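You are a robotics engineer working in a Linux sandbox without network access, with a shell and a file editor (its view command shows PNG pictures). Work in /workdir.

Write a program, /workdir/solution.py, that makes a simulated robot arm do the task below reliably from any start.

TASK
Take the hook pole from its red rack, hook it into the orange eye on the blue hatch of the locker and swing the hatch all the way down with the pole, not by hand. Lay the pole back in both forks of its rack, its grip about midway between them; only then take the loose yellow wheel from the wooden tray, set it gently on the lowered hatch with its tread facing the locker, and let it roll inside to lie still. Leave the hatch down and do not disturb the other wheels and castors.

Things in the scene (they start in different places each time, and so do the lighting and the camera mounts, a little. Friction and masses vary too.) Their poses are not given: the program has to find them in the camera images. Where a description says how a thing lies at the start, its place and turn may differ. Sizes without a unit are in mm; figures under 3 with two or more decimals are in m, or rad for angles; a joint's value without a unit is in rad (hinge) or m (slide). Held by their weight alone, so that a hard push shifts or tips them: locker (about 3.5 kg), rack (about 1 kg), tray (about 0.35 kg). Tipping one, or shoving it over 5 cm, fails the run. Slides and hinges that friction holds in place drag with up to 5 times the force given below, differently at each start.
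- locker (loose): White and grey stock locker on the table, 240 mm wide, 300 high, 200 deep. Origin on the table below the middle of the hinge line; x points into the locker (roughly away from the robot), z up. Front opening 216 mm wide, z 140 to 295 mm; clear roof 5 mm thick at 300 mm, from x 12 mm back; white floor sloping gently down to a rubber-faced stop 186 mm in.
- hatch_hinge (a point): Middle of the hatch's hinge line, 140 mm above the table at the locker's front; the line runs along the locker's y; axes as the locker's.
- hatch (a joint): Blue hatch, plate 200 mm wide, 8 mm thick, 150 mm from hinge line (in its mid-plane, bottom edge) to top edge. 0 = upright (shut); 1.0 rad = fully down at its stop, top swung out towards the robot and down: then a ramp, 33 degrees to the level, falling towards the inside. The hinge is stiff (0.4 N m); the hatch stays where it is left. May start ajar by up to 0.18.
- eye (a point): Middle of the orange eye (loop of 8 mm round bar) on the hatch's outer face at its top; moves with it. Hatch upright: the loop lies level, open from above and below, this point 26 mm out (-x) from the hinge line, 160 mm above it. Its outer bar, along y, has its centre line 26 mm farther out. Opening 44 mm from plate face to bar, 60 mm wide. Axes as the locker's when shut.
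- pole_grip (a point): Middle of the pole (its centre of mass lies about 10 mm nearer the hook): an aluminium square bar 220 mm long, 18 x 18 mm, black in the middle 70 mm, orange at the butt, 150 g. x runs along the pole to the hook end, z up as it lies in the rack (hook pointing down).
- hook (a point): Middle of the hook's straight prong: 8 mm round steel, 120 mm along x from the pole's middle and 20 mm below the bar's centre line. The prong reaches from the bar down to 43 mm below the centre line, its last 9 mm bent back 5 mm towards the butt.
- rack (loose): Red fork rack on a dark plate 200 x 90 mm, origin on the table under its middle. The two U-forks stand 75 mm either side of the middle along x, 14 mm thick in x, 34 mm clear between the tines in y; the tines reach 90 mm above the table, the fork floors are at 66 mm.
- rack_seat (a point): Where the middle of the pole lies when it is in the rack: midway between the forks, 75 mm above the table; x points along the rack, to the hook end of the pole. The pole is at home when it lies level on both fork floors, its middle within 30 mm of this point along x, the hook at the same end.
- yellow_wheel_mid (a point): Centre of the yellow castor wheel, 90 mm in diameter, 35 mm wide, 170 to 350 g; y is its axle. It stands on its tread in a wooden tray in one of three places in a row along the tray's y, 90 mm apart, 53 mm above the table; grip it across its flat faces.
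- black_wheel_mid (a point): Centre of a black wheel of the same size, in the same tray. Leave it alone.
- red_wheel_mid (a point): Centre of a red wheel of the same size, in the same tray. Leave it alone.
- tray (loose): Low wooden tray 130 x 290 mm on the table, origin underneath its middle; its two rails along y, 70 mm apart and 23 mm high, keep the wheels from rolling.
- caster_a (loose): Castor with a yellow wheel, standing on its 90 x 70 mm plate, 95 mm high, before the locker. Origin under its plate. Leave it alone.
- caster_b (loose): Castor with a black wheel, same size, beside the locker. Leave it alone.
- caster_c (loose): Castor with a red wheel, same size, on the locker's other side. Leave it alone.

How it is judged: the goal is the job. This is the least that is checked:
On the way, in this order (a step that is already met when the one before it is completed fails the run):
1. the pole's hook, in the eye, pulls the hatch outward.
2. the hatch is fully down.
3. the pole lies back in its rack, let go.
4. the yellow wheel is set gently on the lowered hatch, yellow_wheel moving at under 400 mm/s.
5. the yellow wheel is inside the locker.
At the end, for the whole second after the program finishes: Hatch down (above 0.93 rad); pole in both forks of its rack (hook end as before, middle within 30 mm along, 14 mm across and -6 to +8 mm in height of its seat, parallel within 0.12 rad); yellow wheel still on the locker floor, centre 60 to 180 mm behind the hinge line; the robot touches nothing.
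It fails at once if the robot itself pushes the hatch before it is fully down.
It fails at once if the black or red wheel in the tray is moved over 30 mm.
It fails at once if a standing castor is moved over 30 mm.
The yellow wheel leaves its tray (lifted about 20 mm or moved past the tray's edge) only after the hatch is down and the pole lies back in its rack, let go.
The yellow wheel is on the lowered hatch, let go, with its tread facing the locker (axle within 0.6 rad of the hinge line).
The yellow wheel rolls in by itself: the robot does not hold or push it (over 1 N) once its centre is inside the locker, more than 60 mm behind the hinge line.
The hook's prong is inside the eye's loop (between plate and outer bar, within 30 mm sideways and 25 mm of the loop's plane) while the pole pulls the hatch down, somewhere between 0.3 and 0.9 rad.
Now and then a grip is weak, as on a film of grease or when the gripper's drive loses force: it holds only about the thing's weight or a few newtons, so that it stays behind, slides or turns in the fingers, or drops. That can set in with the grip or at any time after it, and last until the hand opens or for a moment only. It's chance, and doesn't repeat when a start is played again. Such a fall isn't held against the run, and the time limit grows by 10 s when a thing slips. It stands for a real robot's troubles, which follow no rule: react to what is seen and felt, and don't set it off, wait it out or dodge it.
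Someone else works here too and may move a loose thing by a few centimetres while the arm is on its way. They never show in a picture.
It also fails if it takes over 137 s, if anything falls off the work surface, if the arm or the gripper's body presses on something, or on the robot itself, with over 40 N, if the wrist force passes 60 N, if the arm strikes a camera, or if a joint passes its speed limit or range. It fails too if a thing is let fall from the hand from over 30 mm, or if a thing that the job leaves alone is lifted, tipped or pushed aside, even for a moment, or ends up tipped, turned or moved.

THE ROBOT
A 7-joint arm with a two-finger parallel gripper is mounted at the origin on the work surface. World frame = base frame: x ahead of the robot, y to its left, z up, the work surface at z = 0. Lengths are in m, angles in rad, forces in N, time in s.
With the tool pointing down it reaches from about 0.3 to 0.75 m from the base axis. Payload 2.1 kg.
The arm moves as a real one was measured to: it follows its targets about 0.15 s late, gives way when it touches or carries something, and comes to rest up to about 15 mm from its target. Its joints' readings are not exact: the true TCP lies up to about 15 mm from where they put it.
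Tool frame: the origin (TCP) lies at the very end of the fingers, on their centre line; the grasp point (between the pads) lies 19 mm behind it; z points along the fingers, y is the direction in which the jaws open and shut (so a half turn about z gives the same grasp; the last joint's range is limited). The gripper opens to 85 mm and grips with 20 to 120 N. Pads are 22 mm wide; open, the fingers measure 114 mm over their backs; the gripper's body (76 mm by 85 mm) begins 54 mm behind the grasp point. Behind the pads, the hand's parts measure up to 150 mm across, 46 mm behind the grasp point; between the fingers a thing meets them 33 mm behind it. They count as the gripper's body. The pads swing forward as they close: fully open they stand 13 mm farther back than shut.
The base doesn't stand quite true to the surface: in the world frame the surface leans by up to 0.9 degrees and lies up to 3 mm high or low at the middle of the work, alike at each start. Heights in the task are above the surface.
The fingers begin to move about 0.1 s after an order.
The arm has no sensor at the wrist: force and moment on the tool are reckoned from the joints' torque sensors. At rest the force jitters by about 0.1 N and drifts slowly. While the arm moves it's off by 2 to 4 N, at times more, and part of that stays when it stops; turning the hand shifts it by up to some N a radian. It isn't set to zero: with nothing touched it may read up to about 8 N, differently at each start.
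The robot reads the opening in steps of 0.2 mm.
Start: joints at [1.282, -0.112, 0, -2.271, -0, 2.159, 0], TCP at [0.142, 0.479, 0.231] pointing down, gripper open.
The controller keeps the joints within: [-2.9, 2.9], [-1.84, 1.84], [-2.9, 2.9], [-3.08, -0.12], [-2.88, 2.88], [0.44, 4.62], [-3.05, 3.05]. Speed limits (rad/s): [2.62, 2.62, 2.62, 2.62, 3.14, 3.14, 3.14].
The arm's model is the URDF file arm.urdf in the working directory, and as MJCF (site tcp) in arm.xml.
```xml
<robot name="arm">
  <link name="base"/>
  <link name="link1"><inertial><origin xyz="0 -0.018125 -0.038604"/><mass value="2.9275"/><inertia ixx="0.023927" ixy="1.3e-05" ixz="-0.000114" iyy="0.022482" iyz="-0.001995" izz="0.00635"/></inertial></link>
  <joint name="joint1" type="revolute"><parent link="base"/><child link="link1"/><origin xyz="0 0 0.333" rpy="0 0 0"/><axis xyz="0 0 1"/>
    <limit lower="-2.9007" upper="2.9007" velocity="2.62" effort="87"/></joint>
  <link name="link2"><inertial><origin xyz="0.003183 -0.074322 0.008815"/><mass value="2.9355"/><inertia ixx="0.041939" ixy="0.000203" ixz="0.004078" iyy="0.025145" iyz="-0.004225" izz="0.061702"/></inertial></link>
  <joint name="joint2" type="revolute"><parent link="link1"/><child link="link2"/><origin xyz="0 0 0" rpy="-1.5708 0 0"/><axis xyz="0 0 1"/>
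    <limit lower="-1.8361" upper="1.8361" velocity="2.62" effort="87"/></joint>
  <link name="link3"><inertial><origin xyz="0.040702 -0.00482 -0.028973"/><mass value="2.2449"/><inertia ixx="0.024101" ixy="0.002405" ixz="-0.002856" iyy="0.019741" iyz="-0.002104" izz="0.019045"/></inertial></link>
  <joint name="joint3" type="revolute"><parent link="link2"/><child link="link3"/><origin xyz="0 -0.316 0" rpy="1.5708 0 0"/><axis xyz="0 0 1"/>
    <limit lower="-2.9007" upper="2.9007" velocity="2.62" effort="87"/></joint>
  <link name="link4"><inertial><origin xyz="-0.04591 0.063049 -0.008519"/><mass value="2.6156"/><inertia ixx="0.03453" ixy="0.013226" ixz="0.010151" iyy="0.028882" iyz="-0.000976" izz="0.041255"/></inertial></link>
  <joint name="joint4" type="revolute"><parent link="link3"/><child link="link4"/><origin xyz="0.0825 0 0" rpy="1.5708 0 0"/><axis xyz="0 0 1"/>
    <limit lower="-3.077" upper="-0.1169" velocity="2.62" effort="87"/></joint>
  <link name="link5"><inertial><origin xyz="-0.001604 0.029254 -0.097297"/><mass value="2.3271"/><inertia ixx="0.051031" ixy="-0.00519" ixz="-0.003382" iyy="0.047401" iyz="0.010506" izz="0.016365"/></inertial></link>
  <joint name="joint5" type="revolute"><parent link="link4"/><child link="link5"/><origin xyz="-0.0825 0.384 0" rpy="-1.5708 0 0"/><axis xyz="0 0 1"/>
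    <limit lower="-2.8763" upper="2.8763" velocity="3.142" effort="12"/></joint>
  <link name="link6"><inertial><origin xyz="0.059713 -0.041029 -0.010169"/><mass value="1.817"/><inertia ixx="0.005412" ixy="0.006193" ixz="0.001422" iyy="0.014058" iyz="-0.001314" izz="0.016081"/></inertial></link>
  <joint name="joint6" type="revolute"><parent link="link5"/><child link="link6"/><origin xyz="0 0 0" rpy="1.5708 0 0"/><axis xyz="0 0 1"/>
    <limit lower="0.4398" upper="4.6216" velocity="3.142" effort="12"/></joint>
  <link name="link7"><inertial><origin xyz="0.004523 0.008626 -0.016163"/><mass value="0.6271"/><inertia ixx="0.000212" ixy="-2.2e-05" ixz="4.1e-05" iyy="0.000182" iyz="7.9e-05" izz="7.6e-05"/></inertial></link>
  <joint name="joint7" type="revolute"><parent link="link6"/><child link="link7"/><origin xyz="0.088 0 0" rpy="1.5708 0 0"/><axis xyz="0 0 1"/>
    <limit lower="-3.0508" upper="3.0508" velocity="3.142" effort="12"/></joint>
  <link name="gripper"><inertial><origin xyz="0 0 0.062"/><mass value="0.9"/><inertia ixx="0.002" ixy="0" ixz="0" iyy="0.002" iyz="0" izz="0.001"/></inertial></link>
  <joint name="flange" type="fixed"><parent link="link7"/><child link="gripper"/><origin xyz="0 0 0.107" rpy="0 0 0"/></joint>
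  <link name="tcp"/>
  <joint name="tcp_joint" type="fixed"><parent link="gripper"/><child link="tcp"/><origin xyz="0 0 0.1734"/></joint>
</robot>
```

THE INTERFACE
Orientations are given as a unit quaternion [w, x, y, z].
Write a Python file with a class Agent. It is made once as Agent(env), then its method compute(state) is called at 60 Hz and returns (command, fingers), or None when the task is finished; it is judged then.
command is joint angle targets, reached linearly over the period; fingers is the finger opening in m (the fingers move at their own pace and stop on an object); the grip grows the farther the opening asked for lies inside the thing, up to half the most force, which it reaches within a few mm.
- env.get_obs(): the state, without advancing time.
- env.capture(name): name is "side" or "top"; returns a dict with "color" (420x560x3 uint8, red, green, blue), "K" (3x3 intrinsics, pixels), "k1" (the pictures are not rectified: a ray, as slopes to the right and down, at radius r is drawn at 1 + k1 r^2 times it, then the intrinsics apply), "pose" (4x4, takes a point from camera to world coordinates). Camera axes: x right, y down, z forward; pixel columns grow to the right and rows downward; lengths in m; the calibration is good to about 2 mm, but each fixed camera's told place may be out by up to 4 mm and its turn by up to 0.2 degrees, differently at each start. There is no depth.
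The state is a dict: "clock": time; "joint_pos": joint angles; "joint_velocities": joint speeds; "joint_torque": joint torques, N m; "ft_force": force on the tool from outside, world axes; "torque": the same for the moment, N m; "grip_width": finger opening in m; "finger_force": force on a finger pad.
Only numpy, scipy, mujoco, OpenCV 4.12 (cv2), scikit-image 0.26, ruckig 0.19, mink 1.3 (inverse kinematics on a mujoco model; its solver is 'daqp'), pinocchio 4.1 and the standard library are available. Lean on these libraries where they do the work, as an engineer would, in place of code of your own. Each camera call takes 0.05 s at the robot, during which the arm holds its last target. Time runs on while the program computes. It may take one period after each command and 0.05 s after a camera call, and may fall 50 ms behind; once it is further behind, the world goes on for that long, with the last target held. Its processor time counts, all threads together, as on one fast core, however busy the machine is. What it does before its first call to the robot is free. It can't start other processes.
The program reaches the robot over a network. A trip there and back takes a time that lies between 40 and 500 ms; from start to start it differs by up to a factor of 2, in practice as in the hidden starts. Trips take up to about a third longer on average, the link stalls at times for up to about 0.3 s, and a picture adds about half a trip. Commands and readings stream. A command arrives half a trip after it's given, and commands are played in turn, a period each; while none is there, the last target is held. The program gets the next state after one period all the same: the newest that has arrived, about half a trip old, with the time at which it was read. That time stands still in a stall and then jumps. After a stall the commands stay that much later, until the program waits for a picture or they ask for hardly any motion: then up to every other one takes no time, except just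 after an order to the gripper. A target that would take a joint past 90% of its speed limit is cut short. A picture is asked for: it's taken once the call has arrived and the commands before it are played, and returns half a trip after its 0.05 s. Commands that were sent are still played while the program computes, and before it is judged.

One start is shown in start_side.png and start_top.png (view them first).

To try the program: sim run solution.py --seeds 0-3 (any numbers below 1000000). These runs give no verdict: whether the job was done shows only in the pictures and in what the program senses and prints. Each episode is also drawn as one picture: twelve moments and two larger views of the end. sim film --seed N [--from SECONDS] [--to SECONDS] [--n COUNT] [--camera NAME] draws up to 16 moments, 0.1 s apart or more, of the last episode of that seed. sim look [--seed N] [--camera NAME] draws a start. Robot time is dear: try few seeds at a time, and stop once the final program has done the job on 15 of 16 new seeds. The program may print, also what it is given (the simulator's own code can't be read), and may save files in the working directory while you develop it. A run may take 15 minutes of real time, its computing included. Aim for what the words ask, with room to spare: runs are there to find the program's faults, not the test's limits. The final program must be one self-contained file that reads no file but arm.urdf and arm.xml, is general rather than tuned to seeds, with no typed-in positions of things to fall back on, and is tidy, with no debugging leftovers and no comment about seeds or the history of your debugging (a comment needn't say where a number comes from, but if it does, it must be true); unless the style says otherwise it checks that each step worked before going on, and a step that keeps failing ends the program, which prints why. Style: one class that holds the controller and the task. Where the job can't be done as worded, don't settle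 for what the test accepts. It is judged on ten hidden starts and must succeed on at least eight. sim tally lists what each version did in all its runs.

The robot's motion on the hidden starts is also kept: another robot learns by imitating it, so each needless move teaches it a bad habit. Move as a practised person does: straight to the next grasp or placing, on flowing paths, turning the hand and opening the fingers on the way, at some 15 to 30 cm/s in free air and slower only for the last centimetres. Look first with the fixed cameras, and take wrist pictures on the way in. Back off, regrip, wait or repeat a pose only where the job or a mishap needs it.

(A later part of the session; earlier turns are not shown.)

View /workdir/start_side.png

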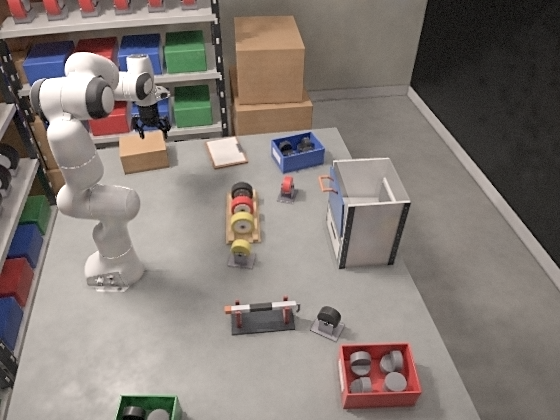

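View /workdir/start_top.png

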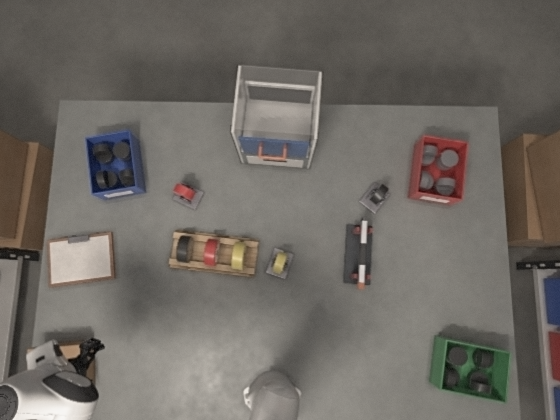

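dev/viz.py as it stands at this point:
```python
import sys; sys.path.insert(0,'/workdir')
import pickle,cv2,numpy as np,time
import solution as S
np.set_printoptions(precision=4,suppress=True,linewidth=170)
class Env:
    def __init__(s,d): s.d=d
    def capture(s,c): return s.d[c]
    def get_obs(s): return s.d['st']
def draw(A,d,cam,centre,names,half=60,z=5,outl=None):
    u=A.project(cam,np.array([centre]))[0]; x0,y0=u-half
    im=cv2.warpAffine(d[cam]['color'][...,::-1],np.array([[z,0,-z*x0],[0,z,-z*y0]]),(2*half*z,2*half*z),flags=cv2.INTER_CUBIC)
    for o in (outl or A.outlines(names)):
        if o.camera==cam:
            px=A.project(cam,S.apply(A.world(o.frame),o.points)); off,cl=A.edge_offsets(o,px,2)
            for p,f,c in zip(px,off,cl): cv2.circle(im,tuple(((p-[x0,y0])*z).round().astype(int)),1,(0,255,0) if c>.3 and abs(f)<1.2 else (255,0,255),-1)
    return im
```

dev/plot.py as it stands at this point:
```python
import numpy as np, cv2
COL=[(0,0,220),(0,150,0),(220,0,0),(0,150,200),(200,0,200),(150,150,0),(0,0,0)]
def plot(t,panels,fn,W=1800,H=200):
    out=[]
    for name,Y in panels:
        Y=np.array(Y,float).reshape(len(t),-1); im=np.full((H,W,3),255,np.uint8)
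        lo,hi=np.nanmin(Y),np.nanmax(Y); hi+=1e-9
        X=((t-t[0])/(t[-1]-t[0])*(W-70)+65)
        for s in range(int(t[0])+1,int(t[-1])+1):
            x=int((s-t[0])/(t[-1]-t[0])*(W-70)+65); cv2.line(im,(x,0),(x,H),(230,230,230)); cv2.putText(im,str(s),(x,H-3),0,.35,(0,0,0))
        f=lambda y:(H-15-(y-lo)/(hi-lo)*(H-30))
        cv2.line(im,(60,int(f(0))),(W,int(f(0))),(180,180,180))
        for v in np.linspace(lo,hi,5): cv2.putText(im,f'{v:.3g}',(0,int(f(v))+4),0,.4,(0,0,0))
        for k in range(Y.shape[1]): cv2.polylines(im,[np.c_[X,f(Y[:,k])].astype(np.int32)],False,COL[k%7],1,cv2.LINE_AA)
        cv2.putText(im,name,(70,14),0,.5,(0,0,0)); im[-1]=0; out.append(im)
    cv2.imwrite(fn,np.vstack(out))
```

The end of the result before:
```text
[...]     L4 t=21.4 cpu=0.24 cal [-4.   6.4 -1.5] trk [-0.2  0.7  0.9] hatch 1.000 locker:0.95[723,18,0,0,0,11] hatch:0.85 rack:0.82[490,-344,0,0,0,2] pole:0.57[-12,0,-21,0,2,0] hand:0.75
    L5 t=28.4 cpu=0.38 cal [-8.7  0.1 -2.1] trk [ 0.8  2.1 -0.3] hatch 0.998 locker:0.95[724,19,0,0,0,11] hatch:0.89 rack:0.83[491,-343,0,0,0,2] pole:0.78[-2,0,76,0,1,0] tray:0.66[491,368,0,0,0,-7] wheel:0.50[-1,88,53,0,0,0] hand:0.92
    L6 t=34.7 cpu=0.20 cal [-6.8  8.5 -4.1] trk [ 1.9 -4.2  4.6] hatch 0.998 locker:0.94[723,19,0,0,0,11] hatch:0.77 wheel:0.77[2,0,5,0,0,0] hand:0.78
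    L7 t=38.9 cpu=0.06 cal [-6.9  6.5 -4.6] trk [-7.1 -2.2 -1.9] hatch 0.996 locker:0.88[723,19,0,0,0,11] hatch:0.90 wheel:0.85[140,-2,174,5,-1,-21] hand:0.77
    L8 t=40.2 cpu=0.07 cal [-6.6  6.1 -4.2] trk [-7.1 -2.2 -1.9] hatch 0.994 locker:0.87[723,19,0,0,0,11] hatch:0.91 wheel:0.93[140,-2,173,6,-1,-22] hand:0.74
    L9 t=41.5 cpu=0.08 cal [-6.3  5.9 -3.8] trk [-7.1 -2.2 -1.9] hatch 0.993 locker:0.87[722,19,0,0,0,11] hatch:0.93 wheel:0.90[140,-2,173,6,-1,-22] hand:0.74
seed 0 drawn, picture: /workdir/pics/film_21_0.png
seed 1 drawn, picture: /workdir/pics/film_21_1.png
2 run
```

View /workdir/pics/film_21_0.png

```bash
cd /workdir; cat > dev/show.py <<'E'
from viz import *
from plot import plot
seed=sys.argv[1]; log,looks=pickle.load(open(f'data/run{seed}.pkl','rb'))
E=Env(looks[0]); A=S.Agent(E)
t=np.array([l[0]['clock'] for l in log]); g=lambda k:np.array([l[0][k] for l in log])
P=np.array([A.forward(q)[:3,3] for q in g('joint_pos')]); C=np.array([A.forward(l[1])[:3,3] for l in log])
F=g('ft_force'); T=g('torque'); sp=[np.linalg.norm((A.forward(q+v*1e-3)-A.forward(q))[:3,3])*1e3 for q,v in zip(g('joint_pos'),g('joint_velocities'))]
plot(t,[('pos',np.c_[P,C]),('speed',sp),('err',np.clip((P-C)*1e3,-20,20)),('F',F),('T',T),('w',np.c_[g('grip_width'),[l[3] for l in log]]),('ff',g('finger_force'))],'/tmp/p.png',H=180)
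ims=[]
for k in map(int,sys.argv[2:]):
    d=looks[k]; E.d=d; A.__dict__.update(d['after']); A.shoot([c for c in S.CAMERAS if c in d])
    ims.append(np.vstack([draw(A,d,c,S.apply(A.world('hand'),(0.05,0,0)),d['names'],half=80,z=4) if c in d else np.zeros((640,640,3),np.uint8) for c in S.CAMERAS]))
if ims: cv2.imwrite('/tmp/v.png',np.hstack(ims))
E
python dev/show.py 0 3 6 7; sim film --seed 0 --from 33.5 --to 37.5 --n 12 --camera top
```

View /tmp/p.png

View /tmp/v.png

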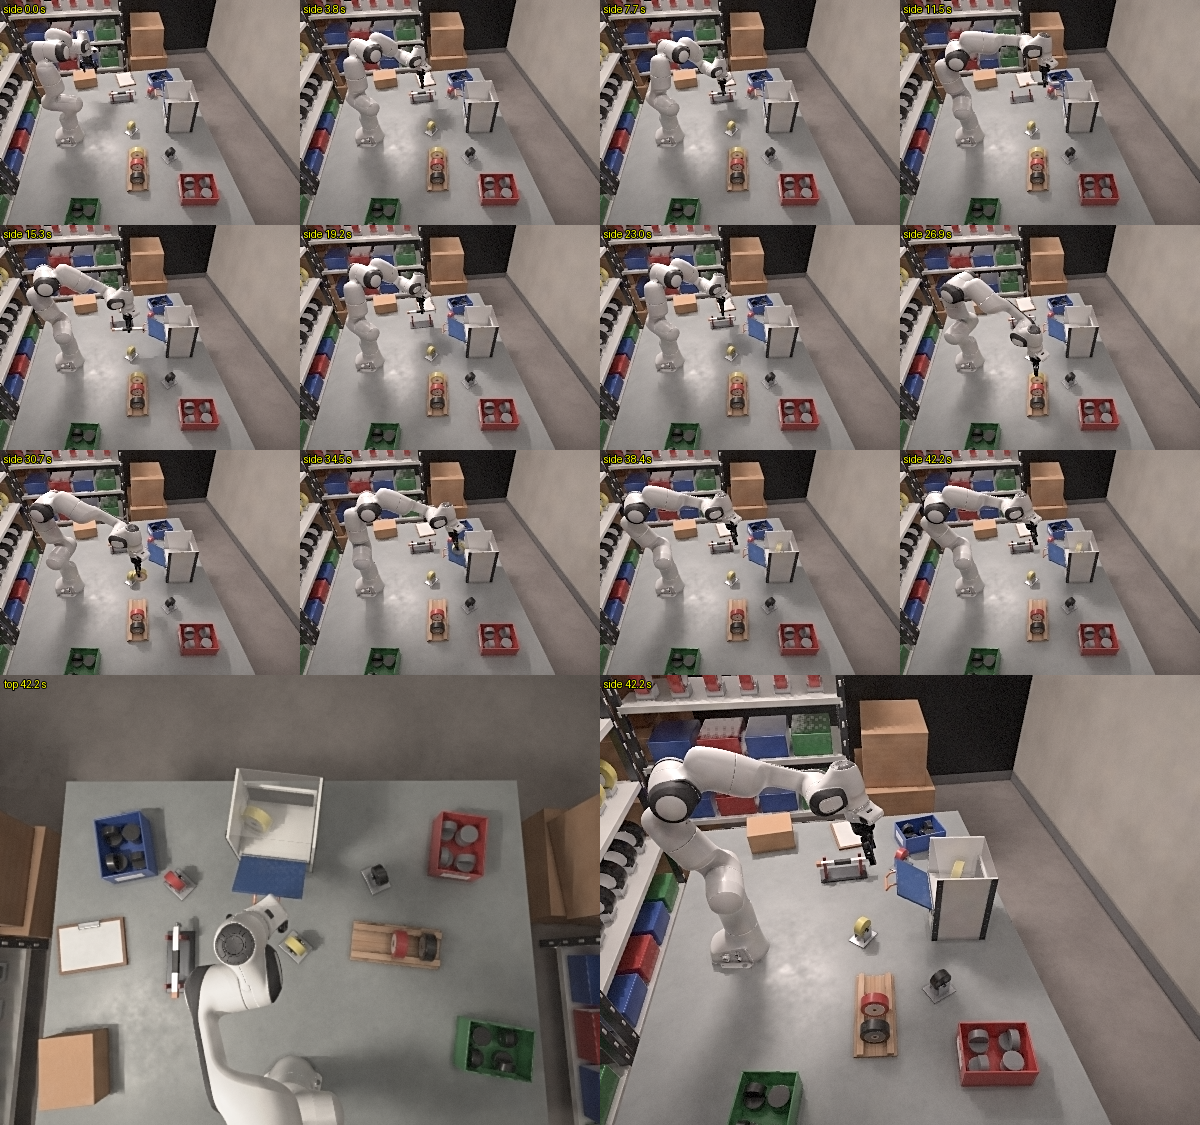

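```text
picture: /workdir/pics/part_0_0.png
```

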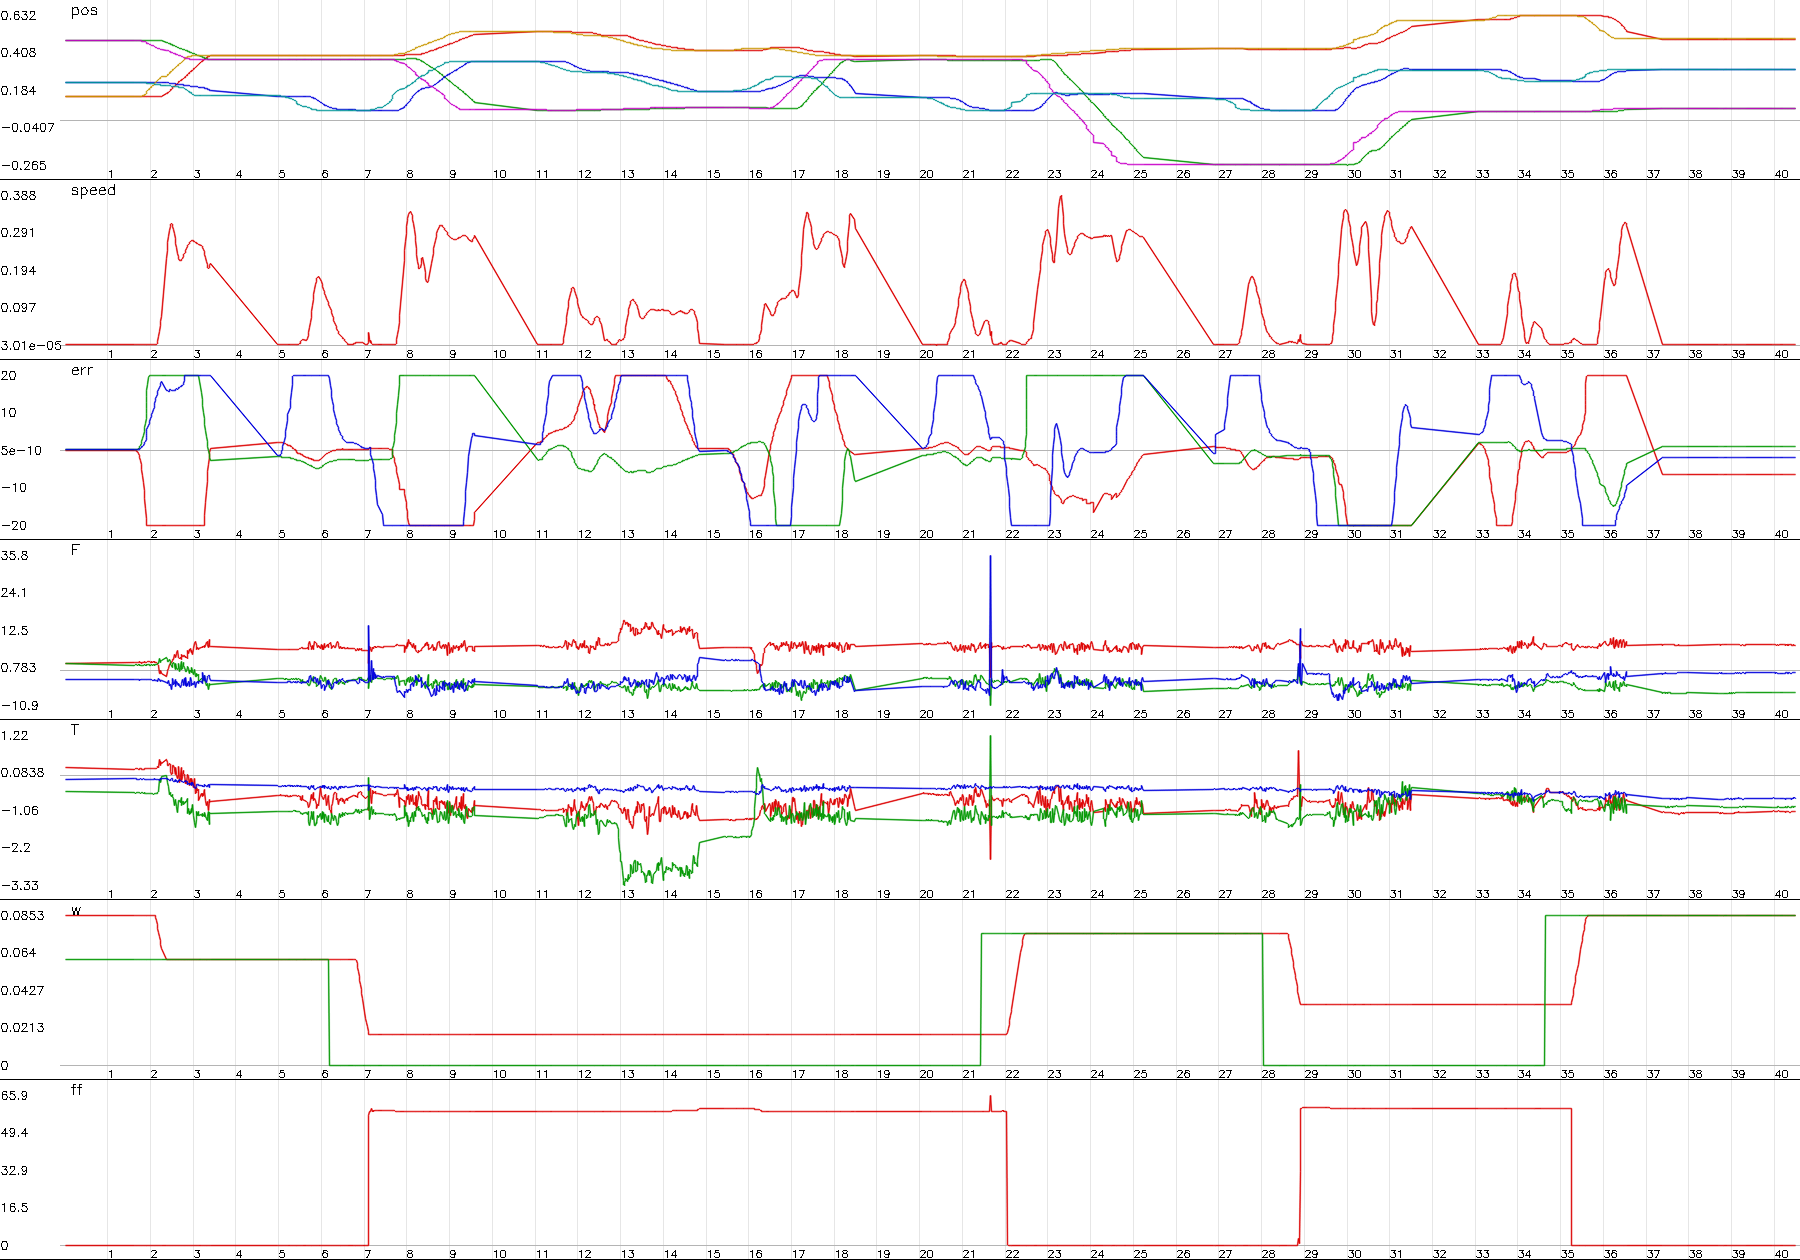

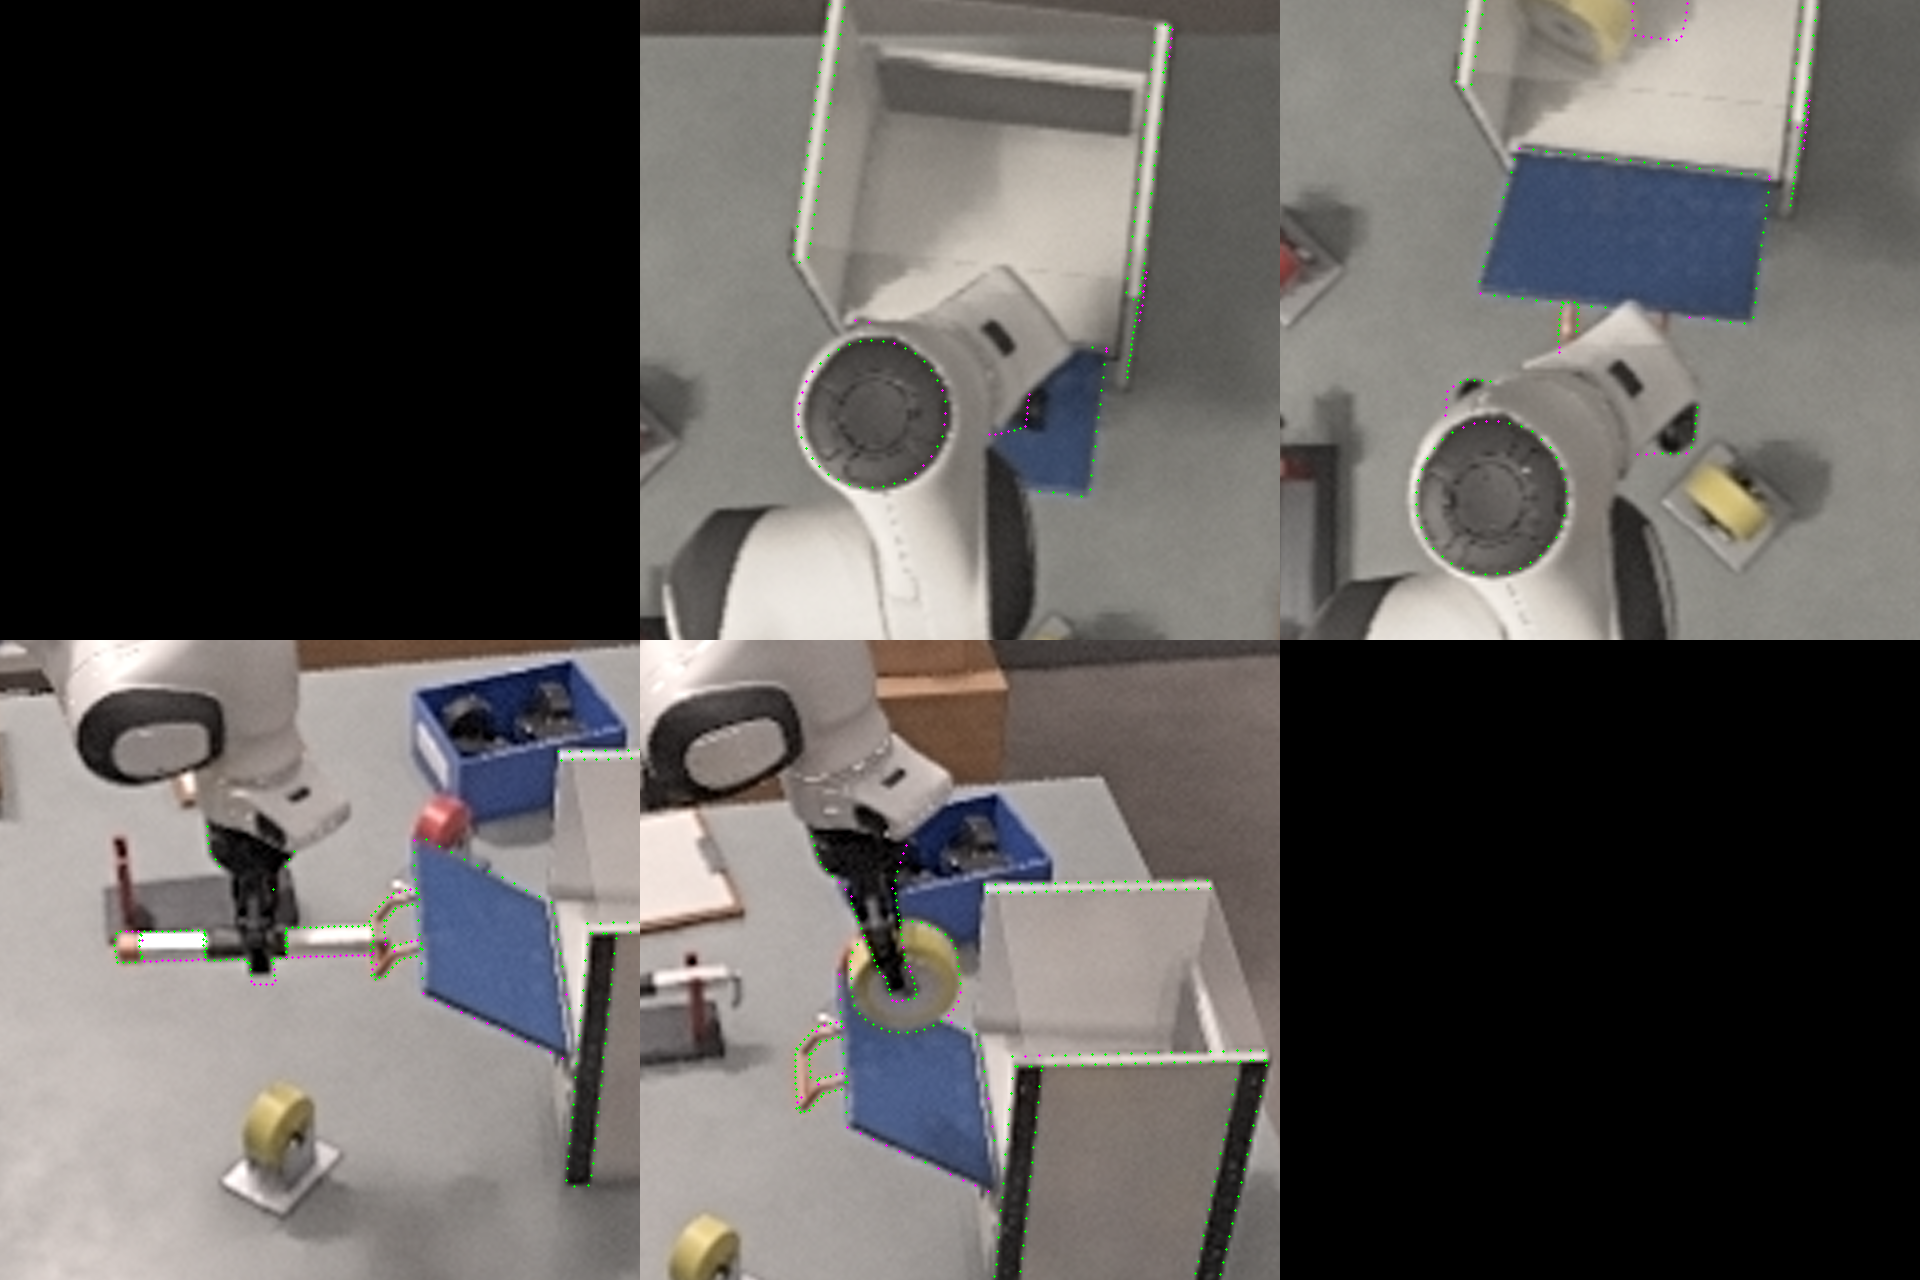

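View /workdir/pics/part_0_0.png

```bash
cd /workdir; cat > dev/z.py <<'E'
from viz import *
ims=[]
for seed,k in ((0,2),(0,3),(0,4),(1,2),(1,3),(1,4)):
    log,looks=pickle.load(open(f'data/run{seed}.pkl','rb')); d=looks[k]; E=Env(d); A=S.Agent(E); A.__dict__.update(d['after']); A.shoot(['side'])
    ims.append(draw(A,d,'side',S.apply(A.world('hand'),(0.05,0,-.02)),d['names'],half=40,z=8))
cv2.imwrite('/tmp/v.png',np.vstack([np.hstack(ims[:3]),np.hstack(ims[3:])]))
E
python dev/z.py
```

View /tmp/v.png

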